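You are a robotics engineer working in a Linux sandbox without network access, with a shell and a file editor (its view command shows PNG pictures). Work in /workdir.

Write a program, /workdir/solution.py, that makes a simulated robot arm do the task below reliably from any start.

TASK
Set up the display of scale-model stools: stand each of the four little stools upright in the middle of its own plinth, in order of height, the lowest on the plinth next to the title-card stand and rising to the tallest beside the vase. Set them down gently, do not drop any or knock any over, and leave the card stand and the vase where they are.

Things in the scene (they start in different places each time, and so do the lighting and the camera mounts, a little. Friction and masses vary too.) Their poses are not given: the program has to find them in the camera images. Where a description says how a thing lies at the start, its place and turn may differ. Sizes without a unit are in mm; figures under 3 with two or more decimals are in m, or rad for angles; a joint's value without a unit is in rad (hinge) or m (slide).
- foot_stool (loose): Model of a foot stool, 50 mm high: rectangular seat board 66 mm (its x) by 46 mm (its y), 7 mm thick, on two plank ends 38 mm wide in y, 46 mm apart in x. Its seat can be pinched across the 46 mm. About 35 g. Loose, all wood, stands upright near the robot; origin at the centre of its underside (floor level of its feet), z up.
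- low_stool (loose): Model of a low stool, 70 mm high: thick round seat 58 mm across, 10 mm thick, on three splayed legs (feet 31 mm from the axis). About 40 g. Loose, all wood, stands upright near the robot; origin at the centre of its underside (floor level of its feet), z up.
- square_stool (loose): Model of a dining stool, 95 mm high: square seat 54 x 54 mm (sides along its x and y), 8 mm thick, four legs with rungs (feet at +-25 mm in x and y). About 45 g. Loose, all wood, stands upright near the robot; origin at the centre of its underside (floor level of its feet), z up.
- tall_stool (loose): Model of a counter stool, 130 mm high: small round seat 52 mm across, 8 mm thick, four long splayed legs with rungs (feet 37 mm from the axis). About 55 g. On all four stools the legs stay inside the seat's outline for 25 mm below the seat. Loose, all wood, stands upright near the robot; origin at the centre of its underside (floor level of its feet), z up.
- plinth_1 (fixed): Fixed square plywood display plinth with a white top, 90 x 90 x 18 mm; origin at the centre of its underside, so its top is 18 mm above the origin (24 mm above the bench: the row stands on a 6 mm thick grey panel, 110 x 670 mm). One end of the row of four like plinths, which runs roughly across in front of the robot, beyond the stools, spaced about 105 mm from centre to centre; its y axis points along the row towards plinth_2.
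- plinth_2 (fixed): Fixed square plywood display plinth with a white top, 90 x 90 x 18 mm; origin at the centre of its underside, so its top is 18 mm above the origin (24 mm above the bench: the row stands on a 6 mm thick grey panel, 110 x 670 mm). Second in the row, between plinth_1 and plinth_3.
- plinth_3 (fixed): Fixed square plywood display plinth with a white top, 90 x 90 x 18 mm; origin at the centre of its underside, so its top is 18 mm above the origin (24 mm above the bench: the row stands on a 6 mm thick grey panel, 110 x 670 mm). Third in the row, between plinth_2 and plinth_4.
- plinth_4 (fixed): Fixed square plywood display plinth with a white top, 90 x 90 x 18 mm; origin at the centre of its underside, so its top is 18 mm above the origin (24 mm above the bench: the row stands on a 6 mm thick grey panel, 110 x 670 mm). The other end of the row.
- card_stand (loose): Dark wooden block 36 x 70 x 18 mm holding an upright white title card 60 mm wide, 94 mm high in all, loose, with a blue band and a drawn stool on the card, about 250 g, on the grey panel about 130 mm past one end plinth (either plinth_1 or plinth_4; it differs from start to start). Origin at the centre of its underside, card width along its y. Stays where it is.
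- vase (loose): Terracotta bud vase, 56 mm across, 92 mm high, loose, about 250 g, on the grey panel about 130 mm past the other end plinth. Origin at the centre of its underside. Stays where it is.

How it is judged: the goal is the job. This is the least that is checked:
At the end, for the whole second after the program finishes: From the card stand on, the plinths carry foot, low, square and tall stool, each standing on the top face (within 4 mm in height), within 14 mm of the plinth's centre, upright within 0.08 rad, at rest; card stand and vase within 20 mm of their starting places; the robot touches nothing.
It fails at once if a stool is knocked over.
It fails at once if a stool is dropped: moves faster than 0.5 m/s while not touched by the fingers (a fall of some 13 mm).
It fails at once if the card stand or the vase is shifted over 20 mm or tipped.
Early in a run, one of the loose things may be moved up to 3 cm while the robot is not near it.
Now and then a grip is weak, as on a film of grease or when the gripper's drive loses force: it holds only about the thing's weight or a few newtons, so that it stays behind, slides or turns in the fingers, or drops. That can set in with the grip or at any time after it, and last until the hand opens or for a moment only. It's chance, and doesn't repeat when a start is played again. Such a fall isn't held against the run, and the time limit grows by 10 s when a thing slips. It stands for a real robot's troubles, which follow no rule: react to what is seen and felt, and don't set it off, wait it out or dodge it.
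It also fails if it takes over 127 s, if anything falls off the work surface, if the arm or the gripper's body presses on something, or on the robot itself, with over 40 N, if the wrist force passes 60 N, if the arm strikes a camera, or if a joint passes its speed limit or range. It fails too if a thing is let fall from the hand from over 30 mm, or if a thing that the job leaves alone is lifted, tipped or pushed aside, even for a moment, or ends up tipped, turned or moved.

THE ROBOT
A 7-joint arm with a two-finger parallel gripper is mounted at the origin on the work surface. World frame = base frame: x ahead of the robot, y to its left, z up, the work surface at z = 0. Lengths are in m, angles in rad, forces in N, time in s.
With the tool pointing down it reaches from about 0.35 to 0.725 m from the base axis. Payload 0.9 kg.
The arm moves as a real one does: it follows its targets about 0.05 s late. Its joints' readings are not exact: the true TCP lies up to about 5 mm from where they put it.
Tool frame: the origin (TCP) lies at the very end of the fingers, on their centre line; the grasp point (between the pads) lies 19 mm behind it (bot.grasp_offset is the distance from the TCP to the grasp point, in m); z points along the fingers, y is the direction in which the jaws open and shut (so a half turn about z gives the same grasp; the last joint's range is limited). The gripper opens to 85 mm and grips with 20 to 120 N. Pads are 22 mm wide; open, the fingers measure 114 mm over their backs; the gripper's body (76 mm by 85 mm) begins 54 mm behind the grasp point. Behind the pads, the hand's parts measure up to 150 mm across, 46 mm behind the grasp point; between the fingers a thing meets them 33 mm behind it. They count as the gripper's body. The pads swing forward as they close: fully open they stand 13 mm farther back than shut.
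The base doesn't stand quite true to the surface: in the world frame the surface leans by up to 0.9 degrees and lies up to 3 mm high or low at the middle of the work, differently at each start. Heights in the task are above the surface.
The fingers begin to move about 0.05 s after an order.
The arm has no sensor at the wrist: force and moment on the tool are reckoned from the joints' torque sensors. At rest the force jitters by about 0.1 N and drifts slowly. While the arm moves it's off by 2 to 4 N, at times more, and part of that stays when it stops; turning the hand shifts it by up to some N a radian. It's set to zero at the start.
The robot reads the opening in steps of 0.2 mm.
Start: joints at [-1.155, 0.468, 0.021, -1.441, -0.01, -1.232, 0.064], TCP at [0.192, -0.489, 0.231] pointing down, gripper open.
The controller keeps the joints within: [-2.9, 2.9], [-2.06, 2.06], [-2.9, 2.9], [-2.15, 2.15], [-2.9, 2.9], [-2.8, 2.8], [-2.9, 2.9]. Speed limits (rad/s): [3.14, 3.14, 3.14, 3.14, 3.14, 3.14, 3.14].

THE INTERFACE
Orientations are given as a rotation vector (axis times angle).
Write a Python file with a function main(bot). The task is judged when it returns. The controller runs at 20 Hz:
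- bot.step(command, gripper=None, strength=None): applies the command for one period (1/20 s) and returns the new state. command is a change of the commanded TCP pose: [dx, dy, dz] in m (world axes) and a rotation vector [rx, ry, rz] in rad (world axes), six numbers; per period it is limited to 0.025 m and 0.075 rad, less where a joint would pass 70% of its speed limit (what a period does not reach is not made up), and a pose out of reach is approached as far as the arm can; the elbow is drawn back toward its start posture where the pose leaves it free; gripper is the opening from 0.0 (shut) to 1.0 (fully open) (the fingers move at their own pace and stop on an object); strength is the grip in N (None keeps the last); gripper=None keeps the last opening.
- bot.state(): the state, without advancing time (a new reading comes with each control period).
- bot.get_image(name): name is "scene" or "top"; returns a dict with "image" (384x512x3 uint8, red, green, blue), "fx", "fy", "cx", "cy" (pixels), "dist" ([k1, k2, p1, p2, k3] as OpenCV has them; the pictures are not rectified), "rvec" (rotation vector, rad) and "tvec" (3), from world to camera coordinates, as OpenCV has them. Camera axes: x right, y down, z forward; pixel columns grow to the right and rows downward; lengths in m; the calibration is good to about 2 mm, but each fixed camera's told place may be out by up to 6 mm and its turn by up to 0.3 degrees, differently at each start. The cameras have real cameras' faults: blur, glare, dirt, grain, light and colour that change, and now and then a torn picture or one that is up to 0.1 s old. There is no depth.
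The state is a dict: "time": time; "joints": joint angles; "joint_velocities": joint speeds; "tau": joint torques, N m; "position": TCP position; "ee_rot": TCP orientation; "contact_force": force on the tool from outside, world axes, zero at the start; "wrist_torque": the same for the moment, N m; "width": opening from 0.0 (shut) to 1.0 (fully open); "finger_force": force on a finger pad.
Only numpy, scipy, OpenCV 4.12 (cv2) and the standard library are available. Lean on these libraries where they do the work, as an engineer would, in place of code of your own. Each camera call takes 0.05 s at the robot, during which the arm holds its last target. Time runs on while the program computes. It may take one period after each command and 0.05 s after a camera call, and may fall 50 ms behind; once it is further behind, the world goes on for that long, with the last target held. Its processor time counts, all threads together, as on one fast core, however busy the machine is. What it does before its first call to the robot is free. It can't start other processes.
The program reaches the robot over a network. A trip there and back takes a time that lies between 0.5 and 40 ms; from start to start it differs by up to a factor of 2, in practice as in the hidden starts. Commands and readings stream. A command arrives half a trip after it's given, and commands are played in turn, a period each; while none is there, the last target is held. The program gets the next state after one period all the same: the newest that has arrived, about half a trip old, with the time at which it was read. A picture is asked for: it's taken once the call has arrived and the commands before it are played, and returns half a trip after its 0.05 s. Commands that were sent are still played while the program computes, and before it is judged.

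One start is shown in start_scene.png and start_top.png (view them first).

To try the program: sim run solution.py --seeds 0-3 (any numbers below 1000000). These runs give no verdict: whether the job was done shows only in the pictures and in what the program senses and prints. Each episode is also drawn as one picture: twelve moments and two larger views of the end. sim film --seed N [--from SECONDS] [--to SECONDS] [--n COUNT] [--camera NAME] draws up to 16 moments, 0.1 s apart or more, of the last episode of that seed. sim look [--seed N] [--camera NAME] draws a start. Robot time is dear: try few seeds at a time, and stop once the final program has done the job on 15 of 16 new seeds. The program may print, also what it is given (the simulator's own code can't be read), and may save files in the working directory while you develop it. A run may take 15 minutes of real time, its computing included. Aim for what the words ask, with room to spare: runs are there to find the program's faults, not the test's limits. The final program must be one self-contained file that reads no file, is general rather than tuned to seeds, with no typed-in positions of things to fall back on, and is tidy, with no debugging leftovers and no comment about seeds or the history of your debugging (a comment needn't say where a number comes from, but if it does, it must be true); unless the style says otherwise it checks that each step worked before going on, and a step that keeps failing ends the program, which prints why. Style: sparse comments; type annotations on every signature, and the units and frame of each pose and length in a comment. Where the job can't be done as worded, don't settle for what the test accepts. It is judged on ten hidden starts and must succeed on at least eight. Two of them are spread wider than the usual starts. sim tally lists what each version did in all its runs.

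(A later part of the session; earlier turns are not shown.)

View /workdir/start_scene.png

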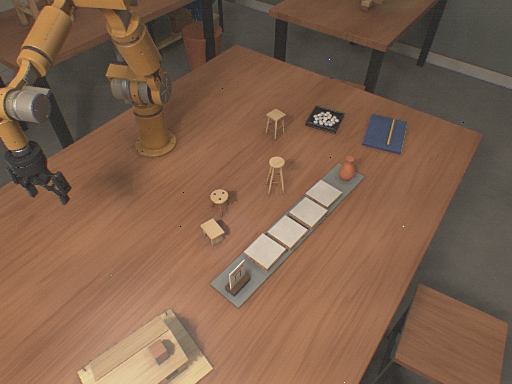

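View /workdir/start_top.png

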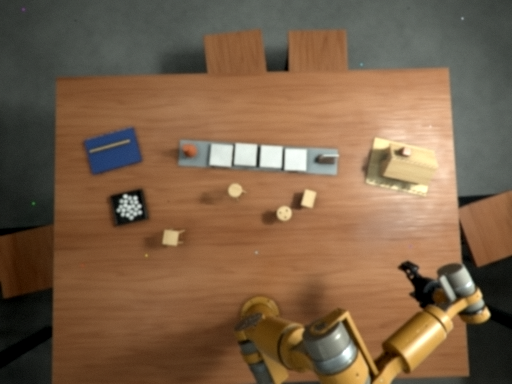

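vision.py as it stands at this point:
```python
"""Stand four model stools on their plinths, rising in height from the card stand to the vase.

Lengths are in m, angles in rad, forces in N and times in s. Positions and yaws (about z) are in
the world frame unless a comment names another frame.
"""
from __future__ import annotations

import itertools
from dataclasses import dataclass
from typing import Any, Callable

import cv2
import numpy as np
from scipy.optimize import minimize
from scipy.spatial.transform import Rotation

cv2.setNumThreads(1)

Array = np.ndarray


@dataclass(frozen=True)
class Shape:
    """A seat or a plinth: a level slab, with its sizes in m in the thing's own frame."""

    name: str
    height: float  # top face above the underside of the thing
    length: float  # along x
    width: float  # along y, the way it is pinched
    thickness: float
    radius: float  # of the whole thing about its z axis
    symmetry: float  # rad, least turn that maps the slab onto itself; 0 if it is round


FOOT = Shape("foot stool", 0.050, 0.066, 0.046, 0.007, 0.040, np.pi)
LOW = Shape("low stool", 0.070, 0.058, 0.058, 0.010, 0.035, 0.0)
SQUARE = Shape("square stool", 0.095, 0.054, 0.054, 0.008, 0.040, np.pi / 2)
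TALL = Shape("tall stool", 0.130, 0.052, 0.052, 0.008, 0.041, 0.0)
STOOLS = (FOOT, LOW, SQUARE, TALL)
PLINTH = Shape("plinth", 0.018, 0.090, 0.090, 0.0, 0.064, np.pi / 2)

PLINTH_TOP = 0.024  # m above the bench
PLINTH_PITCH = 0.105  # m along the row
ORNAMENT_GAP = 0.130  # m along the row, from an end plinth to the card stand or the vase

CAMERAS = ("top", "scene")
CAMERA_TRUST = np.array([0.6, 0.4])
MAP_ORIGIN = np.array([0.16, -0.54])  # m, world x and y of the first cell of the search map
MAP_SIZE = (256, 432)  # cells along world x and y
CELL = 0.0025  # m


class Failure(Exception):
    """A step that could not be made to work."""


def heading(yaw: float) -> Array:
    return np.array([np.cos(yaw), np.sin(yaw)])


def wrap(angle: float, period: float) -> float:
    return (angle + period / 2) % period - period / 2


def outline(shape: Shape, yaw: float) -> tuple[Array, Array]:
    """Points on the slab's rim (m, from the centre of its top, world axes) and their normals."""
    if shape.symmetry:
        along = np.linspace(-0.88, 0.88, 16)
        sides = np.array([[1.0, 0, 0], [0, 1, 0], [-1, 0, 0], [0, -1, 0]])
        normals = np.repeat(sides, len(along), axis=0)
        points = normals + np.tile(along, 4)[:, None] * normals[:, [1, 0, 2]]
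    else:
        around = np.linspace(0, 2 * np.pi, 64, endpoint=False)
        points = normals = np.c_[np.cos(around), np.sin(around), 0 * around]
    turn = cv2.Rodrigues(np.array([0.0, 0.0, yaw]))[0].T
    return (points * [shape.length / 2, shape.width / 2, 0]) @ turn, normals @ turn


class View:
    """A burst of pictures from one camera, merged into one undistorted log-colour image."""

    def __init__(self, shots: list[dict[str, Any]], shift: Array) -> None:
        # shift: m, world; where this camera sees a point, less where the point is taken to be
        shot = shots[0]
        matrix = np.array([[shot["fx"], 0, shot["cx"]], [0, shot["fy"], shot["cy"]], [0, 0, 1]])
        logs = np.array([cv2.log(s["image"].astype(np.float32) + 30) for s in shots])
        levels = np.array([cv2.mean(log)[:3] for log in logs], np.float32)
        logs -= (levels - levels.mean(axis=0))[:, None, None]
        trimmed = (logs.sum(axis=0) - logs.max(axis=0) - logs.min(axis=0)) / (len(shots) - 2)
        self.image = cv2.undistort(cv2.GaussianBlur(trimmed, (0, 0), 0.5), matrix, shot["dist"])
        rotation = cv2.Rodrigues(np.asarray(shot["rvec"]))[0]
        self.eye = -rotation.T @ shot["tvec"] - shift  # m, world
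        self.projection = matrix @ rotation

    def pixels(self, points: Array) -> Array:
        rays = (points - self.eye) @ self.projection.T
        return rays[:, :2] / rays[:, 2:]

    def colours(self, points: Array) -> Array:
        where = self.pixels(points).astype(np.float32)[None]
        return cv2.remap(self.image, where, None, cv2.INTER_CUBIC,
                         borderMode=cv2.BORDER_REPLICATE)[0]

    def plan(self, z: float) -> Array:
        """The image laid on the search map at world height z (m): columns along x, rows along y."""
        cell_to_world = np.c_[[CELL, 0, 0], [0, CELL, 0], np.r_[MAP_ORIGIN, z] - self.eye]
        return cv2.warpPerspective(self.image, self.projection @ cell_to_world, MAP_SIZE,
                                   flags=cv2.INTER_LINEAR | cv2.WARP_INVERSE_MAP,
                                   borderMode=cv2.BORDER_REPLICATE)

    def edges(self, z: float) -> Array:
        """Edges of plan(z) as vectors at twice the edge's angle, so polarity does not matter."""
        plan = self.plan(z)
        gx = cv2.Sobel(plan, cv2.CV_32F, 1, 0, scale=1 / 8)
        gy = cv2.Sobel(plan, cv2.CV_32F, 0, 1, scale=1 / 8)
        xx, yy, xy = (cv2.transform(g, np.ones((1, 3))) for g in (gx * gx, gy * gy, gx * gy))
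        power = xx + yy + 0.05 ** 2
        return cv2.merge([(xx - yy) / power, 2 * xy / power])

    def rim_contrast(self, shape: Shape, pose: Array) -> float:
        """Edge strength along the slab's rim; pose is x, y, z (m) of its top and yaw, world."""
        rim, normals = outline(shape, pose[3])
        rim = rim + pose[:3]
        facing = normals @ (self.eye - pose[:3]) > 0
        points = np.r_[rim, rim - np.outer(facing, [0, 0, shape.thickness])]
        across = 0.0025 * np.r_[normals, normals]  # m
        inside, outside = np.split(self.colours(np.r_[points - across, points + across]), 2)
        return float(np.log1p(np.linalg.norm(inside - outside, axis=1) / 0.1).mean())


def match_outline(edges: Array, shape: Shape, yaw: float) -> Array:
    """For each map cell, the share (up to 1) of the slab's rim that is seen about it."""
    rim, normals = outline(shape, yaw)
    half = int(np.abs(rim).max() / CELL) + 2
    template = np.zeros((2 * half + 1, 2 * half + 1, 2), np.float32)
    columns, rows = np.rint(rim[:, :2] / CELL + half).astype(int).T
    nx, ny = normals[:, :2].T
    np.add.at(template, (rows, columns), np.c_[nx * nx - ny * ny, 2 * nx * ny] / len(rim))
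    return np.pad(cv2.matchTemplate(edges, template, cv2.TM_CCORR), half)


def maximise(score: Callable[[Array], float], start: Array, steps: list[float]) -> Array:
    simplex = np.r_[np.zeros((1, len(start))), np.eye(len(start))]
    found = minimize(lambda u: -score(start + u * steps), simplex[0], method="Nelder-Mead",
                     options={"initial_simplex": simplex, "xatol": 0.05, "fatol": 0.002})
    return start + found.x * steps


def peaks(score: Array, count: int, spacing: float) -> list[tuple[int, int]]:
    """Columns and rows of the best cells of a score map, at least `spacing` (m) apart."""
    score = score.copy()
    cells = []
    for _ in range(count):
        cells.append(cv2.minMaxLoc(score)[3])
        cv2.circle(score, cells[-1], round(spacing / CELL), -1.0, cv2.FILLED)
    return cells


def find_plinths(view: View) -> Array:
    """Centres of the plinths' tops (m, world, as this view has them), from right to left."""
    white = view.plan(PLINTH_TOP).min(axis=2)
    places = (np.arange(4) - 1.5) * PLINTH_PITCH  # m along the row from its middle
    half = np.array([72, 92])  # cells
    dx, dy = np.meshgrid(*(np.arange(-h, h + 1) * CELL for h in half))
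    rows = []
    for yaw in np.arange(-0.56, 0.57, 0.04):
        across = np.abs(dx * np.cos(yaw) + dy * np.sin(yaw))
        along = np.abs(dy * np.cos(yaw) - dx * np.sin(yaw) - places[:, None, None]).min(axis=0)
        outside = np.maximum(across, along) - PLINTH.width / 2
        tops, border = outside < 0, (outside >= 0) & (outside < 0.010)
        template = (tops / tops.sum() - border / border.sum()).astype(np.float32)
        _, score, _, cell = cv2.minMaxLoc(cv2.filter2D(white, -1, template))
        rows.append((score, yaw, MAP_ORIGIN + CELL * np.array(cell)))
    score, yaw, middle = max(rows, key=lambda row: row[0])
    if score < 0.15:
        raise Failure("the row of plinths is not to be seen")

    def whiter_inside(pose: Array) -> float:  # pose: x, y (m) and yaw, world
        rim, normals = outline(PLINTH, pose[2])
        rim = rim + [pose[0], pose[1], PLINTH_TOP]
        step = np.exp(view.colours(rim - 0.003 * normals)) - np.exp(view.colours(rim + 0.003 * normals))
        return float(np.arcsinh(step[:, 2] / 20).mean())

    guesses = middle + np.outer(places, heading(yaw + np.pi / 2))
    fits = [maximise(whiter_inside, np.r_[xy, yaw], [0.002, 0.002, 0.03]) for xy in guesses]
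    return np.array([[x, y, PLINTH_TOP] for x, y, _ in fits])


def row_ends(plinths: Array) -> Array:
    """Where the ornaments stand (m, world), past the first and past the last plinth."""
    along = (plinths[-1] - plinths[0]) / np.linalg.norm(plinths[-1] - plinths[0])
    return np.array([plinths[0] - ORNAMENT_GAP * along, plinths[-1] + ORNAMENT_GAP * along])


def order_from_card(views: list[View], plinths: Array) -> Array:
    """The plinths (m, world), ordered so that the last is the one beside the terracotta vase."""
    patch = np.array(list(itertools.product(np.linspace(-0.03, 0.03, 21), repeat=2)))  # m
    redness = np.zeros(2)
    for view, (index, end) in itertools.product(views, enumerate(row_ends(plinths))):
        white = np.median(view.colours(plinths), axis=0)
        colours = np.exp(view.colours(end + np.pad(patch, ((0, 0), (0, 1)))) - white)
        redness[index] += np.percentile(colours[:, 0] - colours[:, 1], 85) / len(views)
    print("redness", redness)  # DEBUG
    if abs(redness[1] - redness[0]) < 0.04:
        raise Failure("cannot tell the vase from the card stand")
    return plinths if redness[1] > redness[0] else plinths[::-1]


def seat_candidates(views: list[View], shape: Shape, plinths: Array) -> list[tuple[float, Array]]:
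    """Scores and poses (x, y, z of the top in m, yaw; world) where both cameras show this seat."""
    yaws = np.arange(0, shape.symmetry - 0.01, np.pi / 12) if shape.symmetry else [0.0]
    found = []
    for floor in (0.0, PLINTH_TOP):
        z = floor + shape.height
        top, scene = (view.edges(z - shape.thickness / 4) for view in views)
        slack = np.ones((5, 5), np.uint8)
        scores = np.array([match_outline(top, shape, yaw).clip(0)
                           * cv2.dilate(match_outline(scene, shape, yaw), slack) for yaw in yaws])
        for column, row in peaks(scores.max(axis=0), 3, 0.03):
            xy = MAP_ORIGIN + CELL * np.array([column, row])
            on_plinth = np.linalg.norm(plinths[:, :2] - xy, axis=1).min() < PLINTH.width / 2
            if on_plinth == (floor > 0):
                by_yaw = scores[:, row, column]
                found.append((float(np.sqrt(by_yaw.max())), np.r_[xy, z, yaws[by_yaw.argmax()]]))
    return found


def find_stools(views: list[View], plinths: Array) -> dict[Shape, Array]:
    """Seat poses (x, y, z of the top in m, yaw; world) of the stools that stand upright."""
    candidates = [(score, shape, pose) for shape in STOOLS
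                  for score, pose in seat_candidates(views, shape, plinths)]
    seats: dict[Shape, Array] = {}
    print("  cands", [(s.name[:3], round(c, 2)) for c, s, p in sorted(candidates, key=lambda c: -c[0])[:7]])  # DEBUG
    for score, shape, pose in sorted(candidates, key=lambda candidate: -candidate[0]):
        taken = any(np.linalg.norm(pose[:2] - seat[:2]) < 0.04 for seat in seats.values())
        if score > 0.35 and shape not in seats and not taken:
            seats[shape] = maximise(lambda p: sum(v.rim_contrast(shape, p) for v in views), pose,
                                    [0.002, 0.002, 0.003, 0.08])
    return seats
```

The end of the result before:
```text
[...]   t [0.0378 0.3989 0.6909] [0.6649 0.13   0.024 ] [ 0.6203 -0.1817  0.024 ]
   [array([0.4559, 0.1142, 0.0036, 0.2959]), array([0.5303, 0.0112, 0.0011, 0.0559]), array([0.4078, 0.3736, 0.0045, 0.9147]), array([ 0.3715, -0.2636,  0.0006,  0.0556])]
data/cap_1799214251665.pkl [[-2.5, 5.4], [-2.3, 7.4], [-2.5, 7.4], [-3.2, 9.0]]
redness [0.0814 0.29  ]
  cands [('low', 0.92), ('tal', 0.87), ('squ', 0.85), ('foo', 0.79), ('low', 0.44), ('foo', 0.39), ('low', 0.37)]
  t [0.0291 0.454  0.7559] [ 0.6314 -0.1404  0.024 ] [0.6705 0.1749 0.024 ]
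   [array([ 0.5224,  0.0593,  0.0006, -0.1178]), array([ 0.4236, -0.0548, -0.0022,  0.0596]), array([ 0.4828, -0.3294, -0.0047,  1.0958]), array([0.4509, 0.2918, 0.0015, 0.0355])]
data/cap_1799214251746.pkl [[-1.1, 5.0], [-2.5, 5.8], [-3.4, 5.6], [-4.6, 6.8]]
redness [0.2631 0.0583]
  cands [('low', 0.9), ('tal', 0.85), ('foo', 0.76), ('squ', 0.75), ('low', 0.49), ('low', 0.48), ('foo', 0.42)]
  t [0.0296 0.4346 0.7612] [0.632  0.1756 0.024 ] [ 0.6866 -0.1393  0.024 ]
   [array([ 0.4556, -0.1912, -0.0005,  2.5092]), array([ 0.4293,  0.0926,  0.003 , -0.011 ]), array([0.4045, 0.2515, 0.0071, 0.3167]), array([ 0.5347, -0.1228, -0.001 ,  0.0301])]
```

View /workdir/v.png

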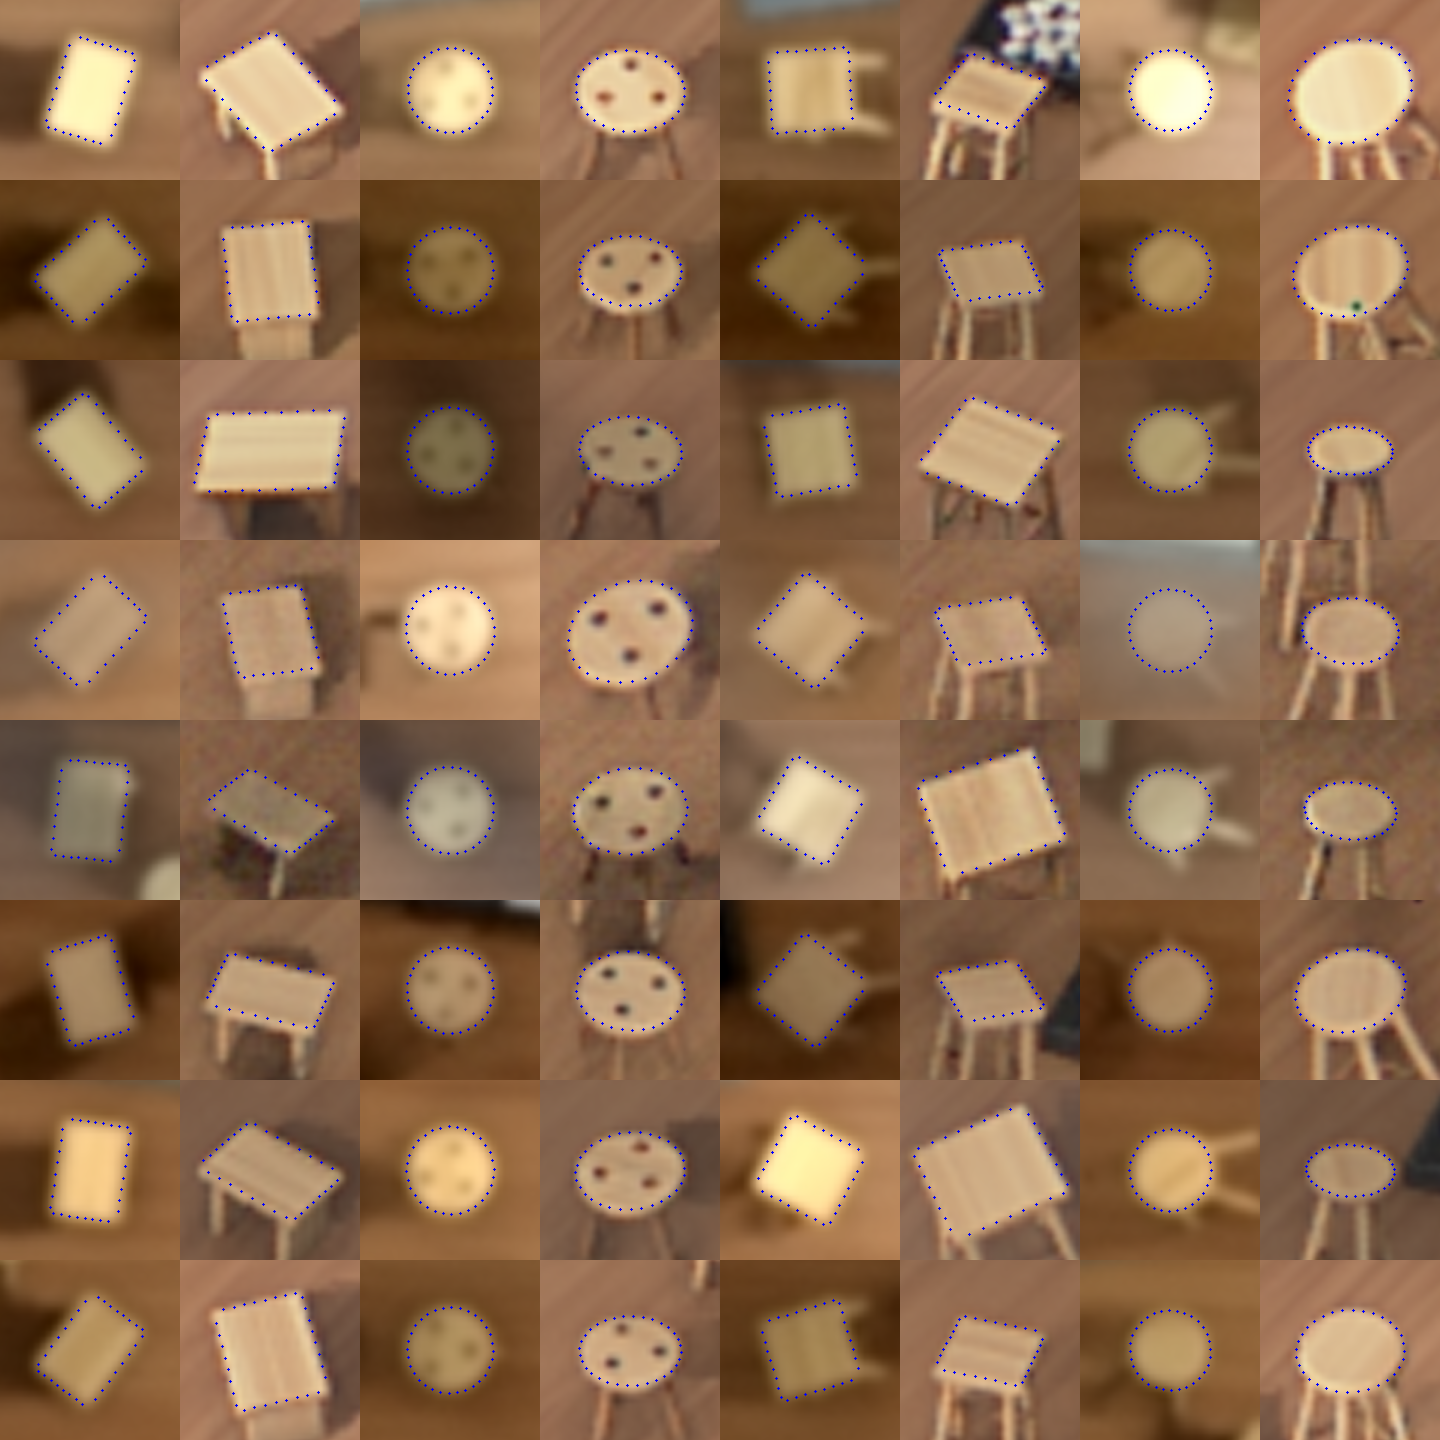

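```bash
cd /workdir; sed -i 's/score > 0.35 and/score > 0.5 and/' vision.py
cat > motion.py <<'E'


PERIOD = 0.05  # s
FULL_OPENING = 0.085  # m
GRIP_FORCE = 40.0  # N
GRIP_DEPTH = 0.025  # m, TCP below the top of the seat
TRAVEL_Z = 0.19  # m, world; TCP height that clears the tall stool on its plinth


def pointing_down(yaw: float) -> Rotation:
    return Rotation.from_euler("xz", [np.pi, yaw])


class Arm:
    def __init__(self, bot: Any) -> None:
        self.bot = bot
        self.state = bot.state()
        self.position = np.array(self.state["position"])  # m, world; commanded TCP
        self.rotation = Rotation.from_rotvec(self.state["ee_rot"])
        x_axis = self.rotation.apply([1, 0, 0])
        self.yaw = float(np.arctan2(x_axis[1], x_axis[0]))
        self.opening = FULL_OPENING

    @property
    def width(self) -> float:
        return self.state["width"] * FULL_OPENING

    def step(self, position: Array, yaw: float) -> None:
        rotation = pointing_down(yaw)
        command = np.r_[position - self.position, (rotation * self.rotation.inv()).as_rotvec()]
        self.state = self.bot.step(command, self.opening / FULL_OPENING, GRIP_FORCE)
        self.position, self.rotation, self.yaw = position, rotation, yaw

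    def wait(self, duration: float) -> None:
        for _ in range(round(duration / PERIOD)):
            self.step(self.position, self.yaw)

    def move(self, goal: Array, yaw: float, speed: float, polar=False) -> None:
        start, start_yaw = self.position, self.yaw
        distance = np.linalg.norm(goal - start)
        duration = max(1.5 * distance / speed, 1.5 * abs(yaw - start_yaw) / 1.3, np.sqrt(6 * distance / 1.0), PERIOD)
        for u in np.linspace(0, 1, int(duration / PERIOD) + 2)[1:]:
            s = u * u * (3 - 2 * u)
            p = start + s * (goal - start)
            if polar:
                r = np.interp(s, [0, 1], [np.hypot(*start[:2]), np.hypot(*goal[:2])])
                p[:2] *= r / np.hypot(*p[:2])
            self.step(p, start_yaw + s * (yaw - start_yaw))

    def jaws(self, opening, speed):
        for w in np.linspace(self.width, opening, int(abs(opening - self.width) / speed / PERIOD) + 2)[1:]:
            self.opening = w
            self.wait(PERIOD)


def main(bot):
    arm = Arm(bot); home = arm.position; hy=arm.yaw
    shots = [[bot.get_image(n) for _ in range(4)] for n in CAMERAS]
    P = np.array([find_plinths(View(s, np.zeros(3))) for s in shots])
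    pl = np.tensordot(CAMERA_TRUST, P, 1); sh = (P - pl).mean(1)
    ry = np.arctan2(*(pl[3] - pl[0])[1::-1]) - np.pi / 2
    look = lambda: [View([bot.get_image(n) for _ in range(3)], s) for n, s in zip(CAMERAS, sh)]
    vs = look(); pl = order_from_card(vs, pl)
    S = find_stools(vs, pl)
    for sp in STOOLS[::-1]:
        p = S[sp]; q = pl[STOOLS.index(sp)]
        py = ry - np.pi / 2
        gy = py + wrap(p[3] - py, sp.symmetry) if sp.symmetry else py
        if gy < -2.4: gy += np.pi; py += np.pi
        arm.move(np.r_[p[:2], TRAVEL_Z], gy, .4, True); arm.wait(.2); bot.get_image('scene')
        arm.move(np.r_[p[:2], sp.height - GRIP_DEPTH], gy, .15); arm.wait(.2); bot.get_image('scene')
        print('err', arm.state['position'] - arm.position)
        arm.jaws(sp.width - .012, .04); arm.opening = 0; arm.wait(.4); bot.get_image('scene')
        print(sp.name, arm.width, arm.state['finger_force'])
        arm.move(arm.position + [0, 0, .11 if sp is not FOOT else .05], gy, .15)
        arm.move(np.r_[q[:2], arm.position[2]], py, .15)
        arm.move(np.r_[q[:2], sp.height - GRIP_DEPTH + .045], py, .1); arm.wait(.2); bot.get_image('scene')
        print('err', arm.state['position'] - arm.position, np.hypot(*q[:2]))
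        F = []
        for i in range(70):
            arm.step(arm.position - [0, 0, .0005], py); F.append(arm.state['contact_force'][2])
            if i > 12 and F[-1] - np.median(F[-12:-4]) > 4: break
        print('touch', arm.position[2] - sp.height + GRIP_DEPTH - .024, np.round(F, 1))
        arm.wait(.3)
        arm.jaws(FULL_OPENING, .04)
        arm.move(np.r_[q[:2], TRAVEL_Z], py, .2); arm.wait(.2)
        print('err', arm.state['position'] - arm.position)
        arm.move(home, hy, .4, True); arm.wait(.1)
        S = find_stools(look(), pl)
        print(arm.state['time'], {s.name: S[s].round(4) for s in S}, 'ERR', S[sp][:3] - q)
E
cat > logwrap.py <<'E'


_main = main
def main(bot):
    import pickle, time
    class B:
        grasp_offset = bot.grasp_offset
        def __init__(s): s.log=[]; s.ims=[]
        def state(s): return bot.state()
        def step(s,c,gripper=None,strength=None):
            r=bot.step(c,gripper,strength); s.log.append((np.array(c),gripper,r)); return r
        def get_image(s,n):
            r=bot.get_image(n); s.ims.append((n,bot.state(),r)); return r
    b=B(); name='/workdir/data/run_%d.pkl'%(time.time()*1e6%1e10); print('LOG',name)
    np.set_printoptions(precision=4,suppress=True,linewidth=200)
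    try: _main(b)
    finally: pickle.dump((b.log,b.ims),open(name,'wb'))
E
cat vision.py motion.py logwrap.py > dev.py; time sim run dev.py --seeds 2-3; ls pics
```

```text
seed 2: stopped at 31.33 s: the force at the wrist passed 60 N (31.33 s, 1.57 s of it while the program computed)
  peaks (forces smoothed over 0.04 s; joint_speed as a share of its limit): {'wrist_N': 60.71, 'joint_speed': 0.45}
  printed:
    LOG /workdir/data/run_5896357318.pkl
    redness [0.2744 0.0629]
      cands [('tal', 0.89), ('foo', 0.88), ('low', 0.88), ('squ', 0.79), ('foo', 0.49), ('low', 0.47), ('low', 0.42)]
    err [-0.0004 -0.0002 -0.0002]
    tall stool 0.04952892271662763 41.25823102891445
    err [-0.0001 -0.0002  0.0002] 0.6687130285420617
    touch 0.0 [-1.2 -1.5 -0.9 -0.9 -1.1 -0.6 -0.5 -1.1 -1.1 -0.4 -1.2  0.5 -0.2  0.4  0.4  1.   0.1  0.6  0.3 -0.4 -1.  -1.  -0.7 -0.3  0.2  0.7 -0.3  0.5  0.5  0.6 -0.6 -1.3 -1.1 -1.4 -1.3 -1.   0.2 -0.5  0.1
      0.9  2.8  3.7]
    err [0.0005 0.0003 0.0005]
      cands [('low', 0.88), ('foo', 0.87), ('squ', 0.74), ('tal', 0.66), ('foo', 0.46), ('foo', 0.46), ('low', 0.45)]
    16.6583 {'low stool': array([ 0.4656,  0.0994,  0.0715, -0.0683]), 'foot stool': array([ 0.4701, -0.0882,  0.0479,  2.3292]), 'square stool': array([0.3944, 0.3653, 0.1006, 0.8487]), 'tall stool': array([ 0.6276, -0.2407,  0.1513, -0.0113])} ERR [ 0.003  -0.0019  0.1273]
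    err [-0.0252 -0.1066  0.0033]
    square stool 0.0 0.0
seed 3: stopped at 69.37 s: the force at the wrist passed 60 N (69.37 s, 2.72 s of it while the program computed)
  peaks (forces smoothed over 0.04 s; joint_speed as a share of its limit): {'wrist_N': 61.34, 'joint_speed': 0.33}
  printed:
    LOG /workdir/data/run_5896357147.pkl
    redness [0.0719 0.2639]
      cands [('low', 0.94), ('tal', 0.9), ('foo', 0.9), ('squ', 0.71), ('squ', 0.5), ('foo', 0.44), ('foo', 0.42)]
    err [-0.0002 -0.0004 -0.0001]
    tall stool 0.04952892271662763 41.360052824020386
    err [-0.0001 -0.0004  0.0002] 0.677907815319247
    touch 0.0030000000000000027 [-2.2 -1.3 -1.1 -1.2 -1.1 -2.3 -3.3 -3.  -2.7 -0.8 -0.5 -2.2 -1.9 -0.2 -1.8 -1.  -0.1 -2.1 -3.1 -1.8 -1.5 -0.9 -0.7 -1.2 -1.5 -0.6 -1.4 -1.5 -2.6 -2.3 -2.3 -2.2 -1.9  0.6  2.   5. ]
    err [-0.0001  0.0007  0.0006]
      cands [('low', 0.94), ('foo', 0.9), ('tal', 0.74), ('squ', 0.71), ('squ', 0.5), ('foo', 0.43), ('foo', 0.42)]
    22.2667 {'low stool': array([ 0.5484, -0.0099,  0.0653,  0.1196]), 'foot stool': array([ 0.4349, -0.1695,  0.0445,  2.8579]), 'tall stool': array([0.632 , 0.2409, 0.1526, 0.0338]), 'square stool': array([0.4957, 0.3329, 0.0923, 0.1026])} ERR [-0.0009 -0.0021  0.1286]
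    err [-0.0136 -0.0469  0.0015]
    square stool 0.0 0.0
    err [-0.0134 -0.0469  0.0016] 0.6678738272649299
    touch -0.014000000000000026 [-3.2 -2.  -2.9 -2.6 -2.6 -2.5 -2.  -1.2 -1.8 -1.4 -2.1 -0.8 -0.2 -0.3 -0.1 -1.3 -1.3 -2.  -1.   0.3 -0.8 -0.7 -1.2 -1.2 -2.1 -2.3 -2.  -2.  -2.  -1.8 -1.8 -1.8 -0.8 -0.7 -1.3 -1.7 -1.6 -0.9 -0.8
     -2.  -1.6 -1.4 -2.  -1.  -0.9 -1.2 -1.  -1.4 -1.2 -0.4  0.1  0.2 -0.1 -0.2 -1.1 -1.  -1.1 -1.9 -2.  -1.9 -1.9 -1.4 -1.8 -1.7 -1.3 -1.3 -0.8 -1.9 -1.3 -1.1]
    err [-0.0132 -0.0465  0.0021]
      cands [('low', 0.94), ('foo', 0.91), ('tal', 0.74), ('squ', 0.71), ('squ', 0.51), ('foo', 0.43), ('low', 0.42)]
    44.7667 {'low stool': array([ 0.5485, -0.0095,  0.0648,  0.0744]), 'foot stool': array([ 0.435 , -0.1695,  0.0446,  2.8577]), 'tall stool': array([0.6319, 0.2411, 0.1523, 0.0338]), 'square stool': array([0.4958, 0.333 , 0.0924, 0.0945])} ERR [-0.1577  0.1952  0.0684]
    err [-0.0117 -0.0442  0.0015]
    low stool 0.0 0.0
    err [-0.0115 -0.0441  0.0015] 0.6729905606484206
    touch -0.01400000000000004 [-2.4 -2.3 -1.6 -0.7 -0.2 -1.9 -1.8 -2.2 -1.3 -0.3 -0.7 -0.4  0.3 -0.9 -1.1 -1.  -1.7 -1.  -0.4 -1.8 -2.  -2.3 -3.3 -3.  -3.5 -2.4 -2.6 -1.7 -1.8 -1.2 -1.5 -0.9 -0.6 -1.  -1.8 -1.5 -1.3 -1.1 -0.2
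     -0.9 -1.5 -0.8 -0.3 -1.7 -2.  -1.2 -0.6 -0.4 -0.5 -0.8 -1.3 -1.  -0.5 -0.9 -1.4 -1.3 -0.9 -0.5 -1.1 -1.2 -0.8 -0.9 -0.4 -1.1 -1.4 -2.  -2.3 -2.  -1.5 -1.5]
    err [-0.0112 -0.0439  0.0023]
      cands [('low', 0.94), ('foo', 0.91), ('tal', 0.74), ('squ', 0.71), ('squ', 0.51), ('foo', 0.43), ('foo', 0.42)]
    65.1 {'low stool': array([ 0.5482, -0.0096,  0.0647,  0.1018]), 'foot stool': array([ 0.4349, -0.1695,  0.0445,  2.861 ]), 'tall stool': array([0.6318, 0.2411, 0.1524, 0.0377]), 'square stool': array([0.4957, 0.3328, 0.0924, 0.0924])} ERR [-0.1237 -0.0476  0.0407]
seed 2 drawn, picture: /workdir/pics/film_10_2.png
seed 3 drawn, picture: /workdir/pics/film_10_3.png
2 run
film_10_2.png
film_10_3.png

real	1m15.272s
user	0m0.034s
sys	0m0.011s
```

```bash
cd /workdir; cat > t2.py <<'E'
import pickle,glob,sys
from vision import *
np.set_printoptions(precision=3,suppress=True,linewidth=170)
rows=[]
for f in sorted(glob.glob('data/run_*.pkl')):
    log,ims=pickle.load(open(f,'rb'));r=[]
    print(max(np.linalg.norm(l[0][:3]) for l in log))
    for n,st,im in ims:
        if st['position'][0]>.25 and len(r)<4:
            v=View([im]*3,np.zeros(3));c=v.pixels(st['position'][None])[0];k=4.5
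            M=np.array([[k,0,190-k*c[0]],[0,k,190-k*c[1]]])
            r.append(cv2.warpAffine(im['image'],M,(380,380),flags=cv2.INTER_CUBIC)[...,::-1])
    rows.append(np.hstack(r))
    for c,g,s in log[:300]:
        if .5<g<.72 or (g==0 and s['width']>.5 and not c.any()): print(round(s['time'],2),round(g*85,1),round(s['width']*85,1),round(s['finger_force'],1),s['contact_force'],s['wrist_torque'],s['position'],s['joints'][[3,6]])
cv2.imwrite('v.png',np.vstack(rows))
E
python3 t2.py
```

View /workdir/v.png

View /workdir/pics/film_10_2.png

```text
0.031723951772160676
5.16 59.6 61.6 0.0 [-1.28  -1.006 -1.562] [ 0.007  0.073 -0.047] [ 0.497 -0.399  0.105] [-1.195  0.81 ]
5.21 57.6 59.7 0.0 [-1.291 -0.608 -1.795] [ 0.033  0.068 -0.048] [ 0.497 -0.399  0.105] [-1.195  0.81 ]
5.26 55.6 57.7 0.0 [-1.05  -0.348 -1.778] [ 0.057  0.058 -0.033] [ 0.497 -0.399  0.105] [-1.195  0.81 ]
5.31 53.7 55.8 0.0 [-1.013 -0.195 -1.757] [ 0.064  0.061 -0.045] [ 0.497 -0.399  0.105] [-1.195  0.81 ]
5.36 51.7 53.8 0.0 [-0.982 -0.428 -1.876] [ 0.05   0.058 -0.039] [ 0.497 -0.399  0.105] [-1.195  0.81 ]
5.41 49.8 51.8 0.5 [-0.672 -0.994 -1.881] [ 0.005  0.043 -0.034] [ 0.497 -0.399  0.105] [-1.195  0.81 ]
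5.46 47.8 50.2 22.2 [-0.179 -0.772 -0.883] [0.013 0.058 0.019] [ 0.497 -0.399  0.105] [-1.195  0.81 ]
5.51 45.9 49.5 41.3 [-0.104 -0.803 -2.238] [0.046 0.042 0.008] [ 0.498 -0.399  0.106] [-1.195  0.81 ]
5.56 43.9 49.5 41.4 [ 0.594 -0.544 -1.751] [ 0.019 -0.019  0.024] [ 0.498 -0.399  0.106] [-1.195  0.811]
5.71 0.0 49.5 41.4 [ 1.393 -0.705 -1.448] [ 0.003 -0.073  0.06 ] [ 0.498 -0.399  0.106] [-1.195  0.811]
5.76 0.0 49.5 41.4 [ 1.684 -0.817 -1.21 ] [-0.016 -0.117  0.066] [ 0.498 -0.399  0.106] [-1.195  0.811]
5.81 0.0 49.5 41.4 [ 1.75  -1.08  -1.176] [-0.019 -0.134  0.072] [ 0.498 -0.399  0.106] [-1.195  0.811]
5.86 0.0 49.5 41.4 [ 1.639 -1.193 -1.6  ] [-0.023 -0.114  0.064] [ 0.498 -0.399  0.106] [-1.196  0.811]
5.91 0.0 49.5 41.4 [ 1.458 -0.986 -1.993] [ 0.009 -0.09   0.061] [ 0.498 -0.399  0.106] [-1.196  0.811]
5.96 0.0 49.5 41.4 [ 1.633 -1.148 -1.888] [-0.    -0.119  0.068] [ 0.498 -0.399  0.106] [-1.196  0.811]
6.01 0.0 49.5 41.4 [ 1.33  -0.373 -1.834] [ 0.042 -0.095  0.049] [ 0.498 -0.399  0.106] [-1.196  0.811]
6.06 0.0 49.5 41.4 [ 0.912  0.105 -1.282] [ 0.073 -0.069  0.039] [ 0.498 -0.399  0.106] [-1.196  0.811]
14.92 0.0 49.5 41.4 [-0.621 -1.079 -2.215] [ 0.004  0.029 -0.016] [0.633 0.243 0.15 ] [-0.95   1.869]
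14.97 0.0 49.5 41.4 [-0.935 -0.579 -2.059] [ 0.031  0.042 -0.03 ] [0.633 0.243 0.15 ] [-0.95   1.869]
15.02 0.0 49.5 41.4 [-1.044 -1.021 -2.118] [ 0.018  0.056 -0.035] [0.633 0.243 0.15 ] [-0.95   1.869]
15.07 0.0 49.5 41.4 [-1.116 -1.237 -2.13 ] [-0.003  0.057 -0.044] [0.633 0.243 0.15 ] [-0.95   1.869]
0.035356310963702495
5.2 59.6 61.6 0.0 [ 1.482 -0.756  0.85 ] [0.045 0.128 0.066] [ 0.442 -0.302  0.105] [-1.581  1.012]
5.25 57.6 59.7 0.0 [ 1.229 -1.01   0.97 ] [0.051 0.117 0.084] [ 0.442 -0.302  0.105] [-1.581  1.012]
5.3 55.6 57.7 0.0 [ 1.051 -0.774  0.931] [0.047 0.116 0.065] [ 0.442 -0.302  0.105] [-1.581  1.012]
5.35 53.7 55.8 0.0 [ 0.614 -0.945  1.424] [0.055 0.123 0.081] [ 0.442 -0.302  0.105] [-1.581  1.012]
5.4 51.7 53.8 0.1 [ 0.134 -0.628  1.553] [0.062 0.176 0.057] [ 0.442 -0.302  0.105] [-1.581  1.012]
5.45 49.8 51.8 0.1 [ 0.247 -0.584  1.155] [0.045 0.111 0.05 ] [ 0.442 -0.302  0.105] [-1.581  1.012]
5.5 47.8 50.2 22.0 [-0.532 -0.971  2.157] [0.067 0.131 0.083] [ 0.442 -0.302  0.105] [-1.581  1.012]
5.55 45.9 49.5 41.2 [-0.644 -0.858  1.506] [0.064 0.081 0.062] [ 0.442 -0.302  0.105] [-1.581  1.012]
5.6 43.9 49.5 41.2 [-0.596 -0.457  1.372] [0.052 0.056 0.053] [ 0.442 -0.302  0.105] [-1.581  1.012]
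5.75 0.0 49.5 41.2 [-0.662 -0.905  1.592] [0.069 0.079 0.06 ] [ 0.442 -0.302  0.105] [-1.581  1.012]
5.8 0.0 49.5 41.2 [-0.598 -0.803  1.693] [0.063 0.08  0.06 ] [ 0.442 -0.302  0.105] [-1.581  1.012]
5.85 0.0 49.5 41.2 [-0.719 -0.985  1.724] [0.066 0.092 0.077] [ 0.442 -0.302  0.105] [-1.581  1.012]
5.9 0.0 49.5 41.2 [-0.763 -0.647  1.736] [0.065 0.084 0.077] [ 0.442 -0.302  0.105] [-1.581  1.012]
5.95 0.0 49.5 41.3 [-0.813 -0.678  1.768] [0.071 0.084 0.07 ] [ 0.442 -0.302  0.105] [-1.581  1.012]
6.0 0.0 49.5 41.2 [-0.608 -0.71   1.675] [0.067 0.085 0.072] [ 0.442 -0.302  0.105] [-1.581  1.012]
6.05 0.0 49.5 41.3 [-1.276 -0.636  1.861] [0.064 0.107 0.069] [ 0.442 -0.302  0.105] [-1.581  1.012]
6.1 0.0 49.5 41.3 [-0.742 -0.332  1.567] [0.031 0.118 0.038] [ 0.442 -0.302  0.105] [-1.581  1.012]
10.3 0.0 49.5 41.5 [-0.112 -1.552 -1.505] [ 0.061 -0.051  0.12 ] [ 0.625 -0.239  0.15 ] [-0.994  1.287]
10.35 0.0 49.5 41.5 [-0.304 -1.43  -1.409] [ 0.051 -0.066  0.11 ] [ 0.625 -0.239  0.15 ] [-0.994  1.287]
10.4 0.0 49.5 41.5 [-0.269 -1.503 -1.133] [ 0.065 -0.058  0.129] [ 0.625 -0.239  0.15 ] [-0.994  1.287]
10.45 0.0 49.5 41.5 [ 0.044 -1.602 -1.289] [ 0.066 -0.058  0.127] [ 0.625 -0.239  0.15 ] [-0.994  1.287]
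12.66 0.0 49.5 41.9 [-2.108 -2.316  6.132] [0.115 0.386 0.175] [ 0.625 -0.24   0.131] [-1.023  1.288]
12.71 0.0 49.5 41.9 [-2.232 -2.39   6.359] [0.117 0.377 0.185] [ 0.625 -0.24   0.131] [-1.023  1.288]
12.76 0.0 49.5 41.9 [-2.374 -2.442  6.309] [0.124 0.375 0.187] [ 0.625 -0.24   0.131] [-1.023  1.288]
12.81 0.0 49.5 41.9 [-2.321 -2.368  6.256] [0.119 0.381 0.193] [ 0.625 -0.24   0.131] [-1.023  1.288]
12.86 0.0 49.5 41.9 [-2.266 -2.46   6.151] [0.121 0.381 0.195] [ 0.625 -0.24   0.131] [-1.023  1.288]
12.91 0.0 49.5 41.9 [-2.155 -2.285  6.234] [0.127 0.372 0.194] [ 0.625 -0.24   0.131] [-1.023  1.288]
12.96 51.5 49.5 41.9 [-2.021 -2.309  6.208] [0.118 0.372 0.182] [ 0.625 -0.24   0.131] [-1.023  1.288]
13.01 53.5 51.5 2.0 [-1.374 -2.409  2.59 ] [0.061 0.074 0.183] [ 0.625 -0.24   0.13 ] [-1.024  1.288]
13.06 55.4 53.4 0.0 [ 0.488 -1.812 -0.659] [ 0.048 -0.032  0.117] [ 0.625 -0.239  0.13 ] [-1.024  1.288]
13.11 57.4 55.4 0.0 [ 0.144 -2.445  0.317] [0.104 0.027 0.182] [ 0.625 -0.239  0.129] [-1.025  1.288]
13.16 59.4 57.4 0.0 [-0.902 -2.337  0.377] [0.107 0.015 0.193] [ 0.624 -0.239  0.129] [-1.025  1.288]
```

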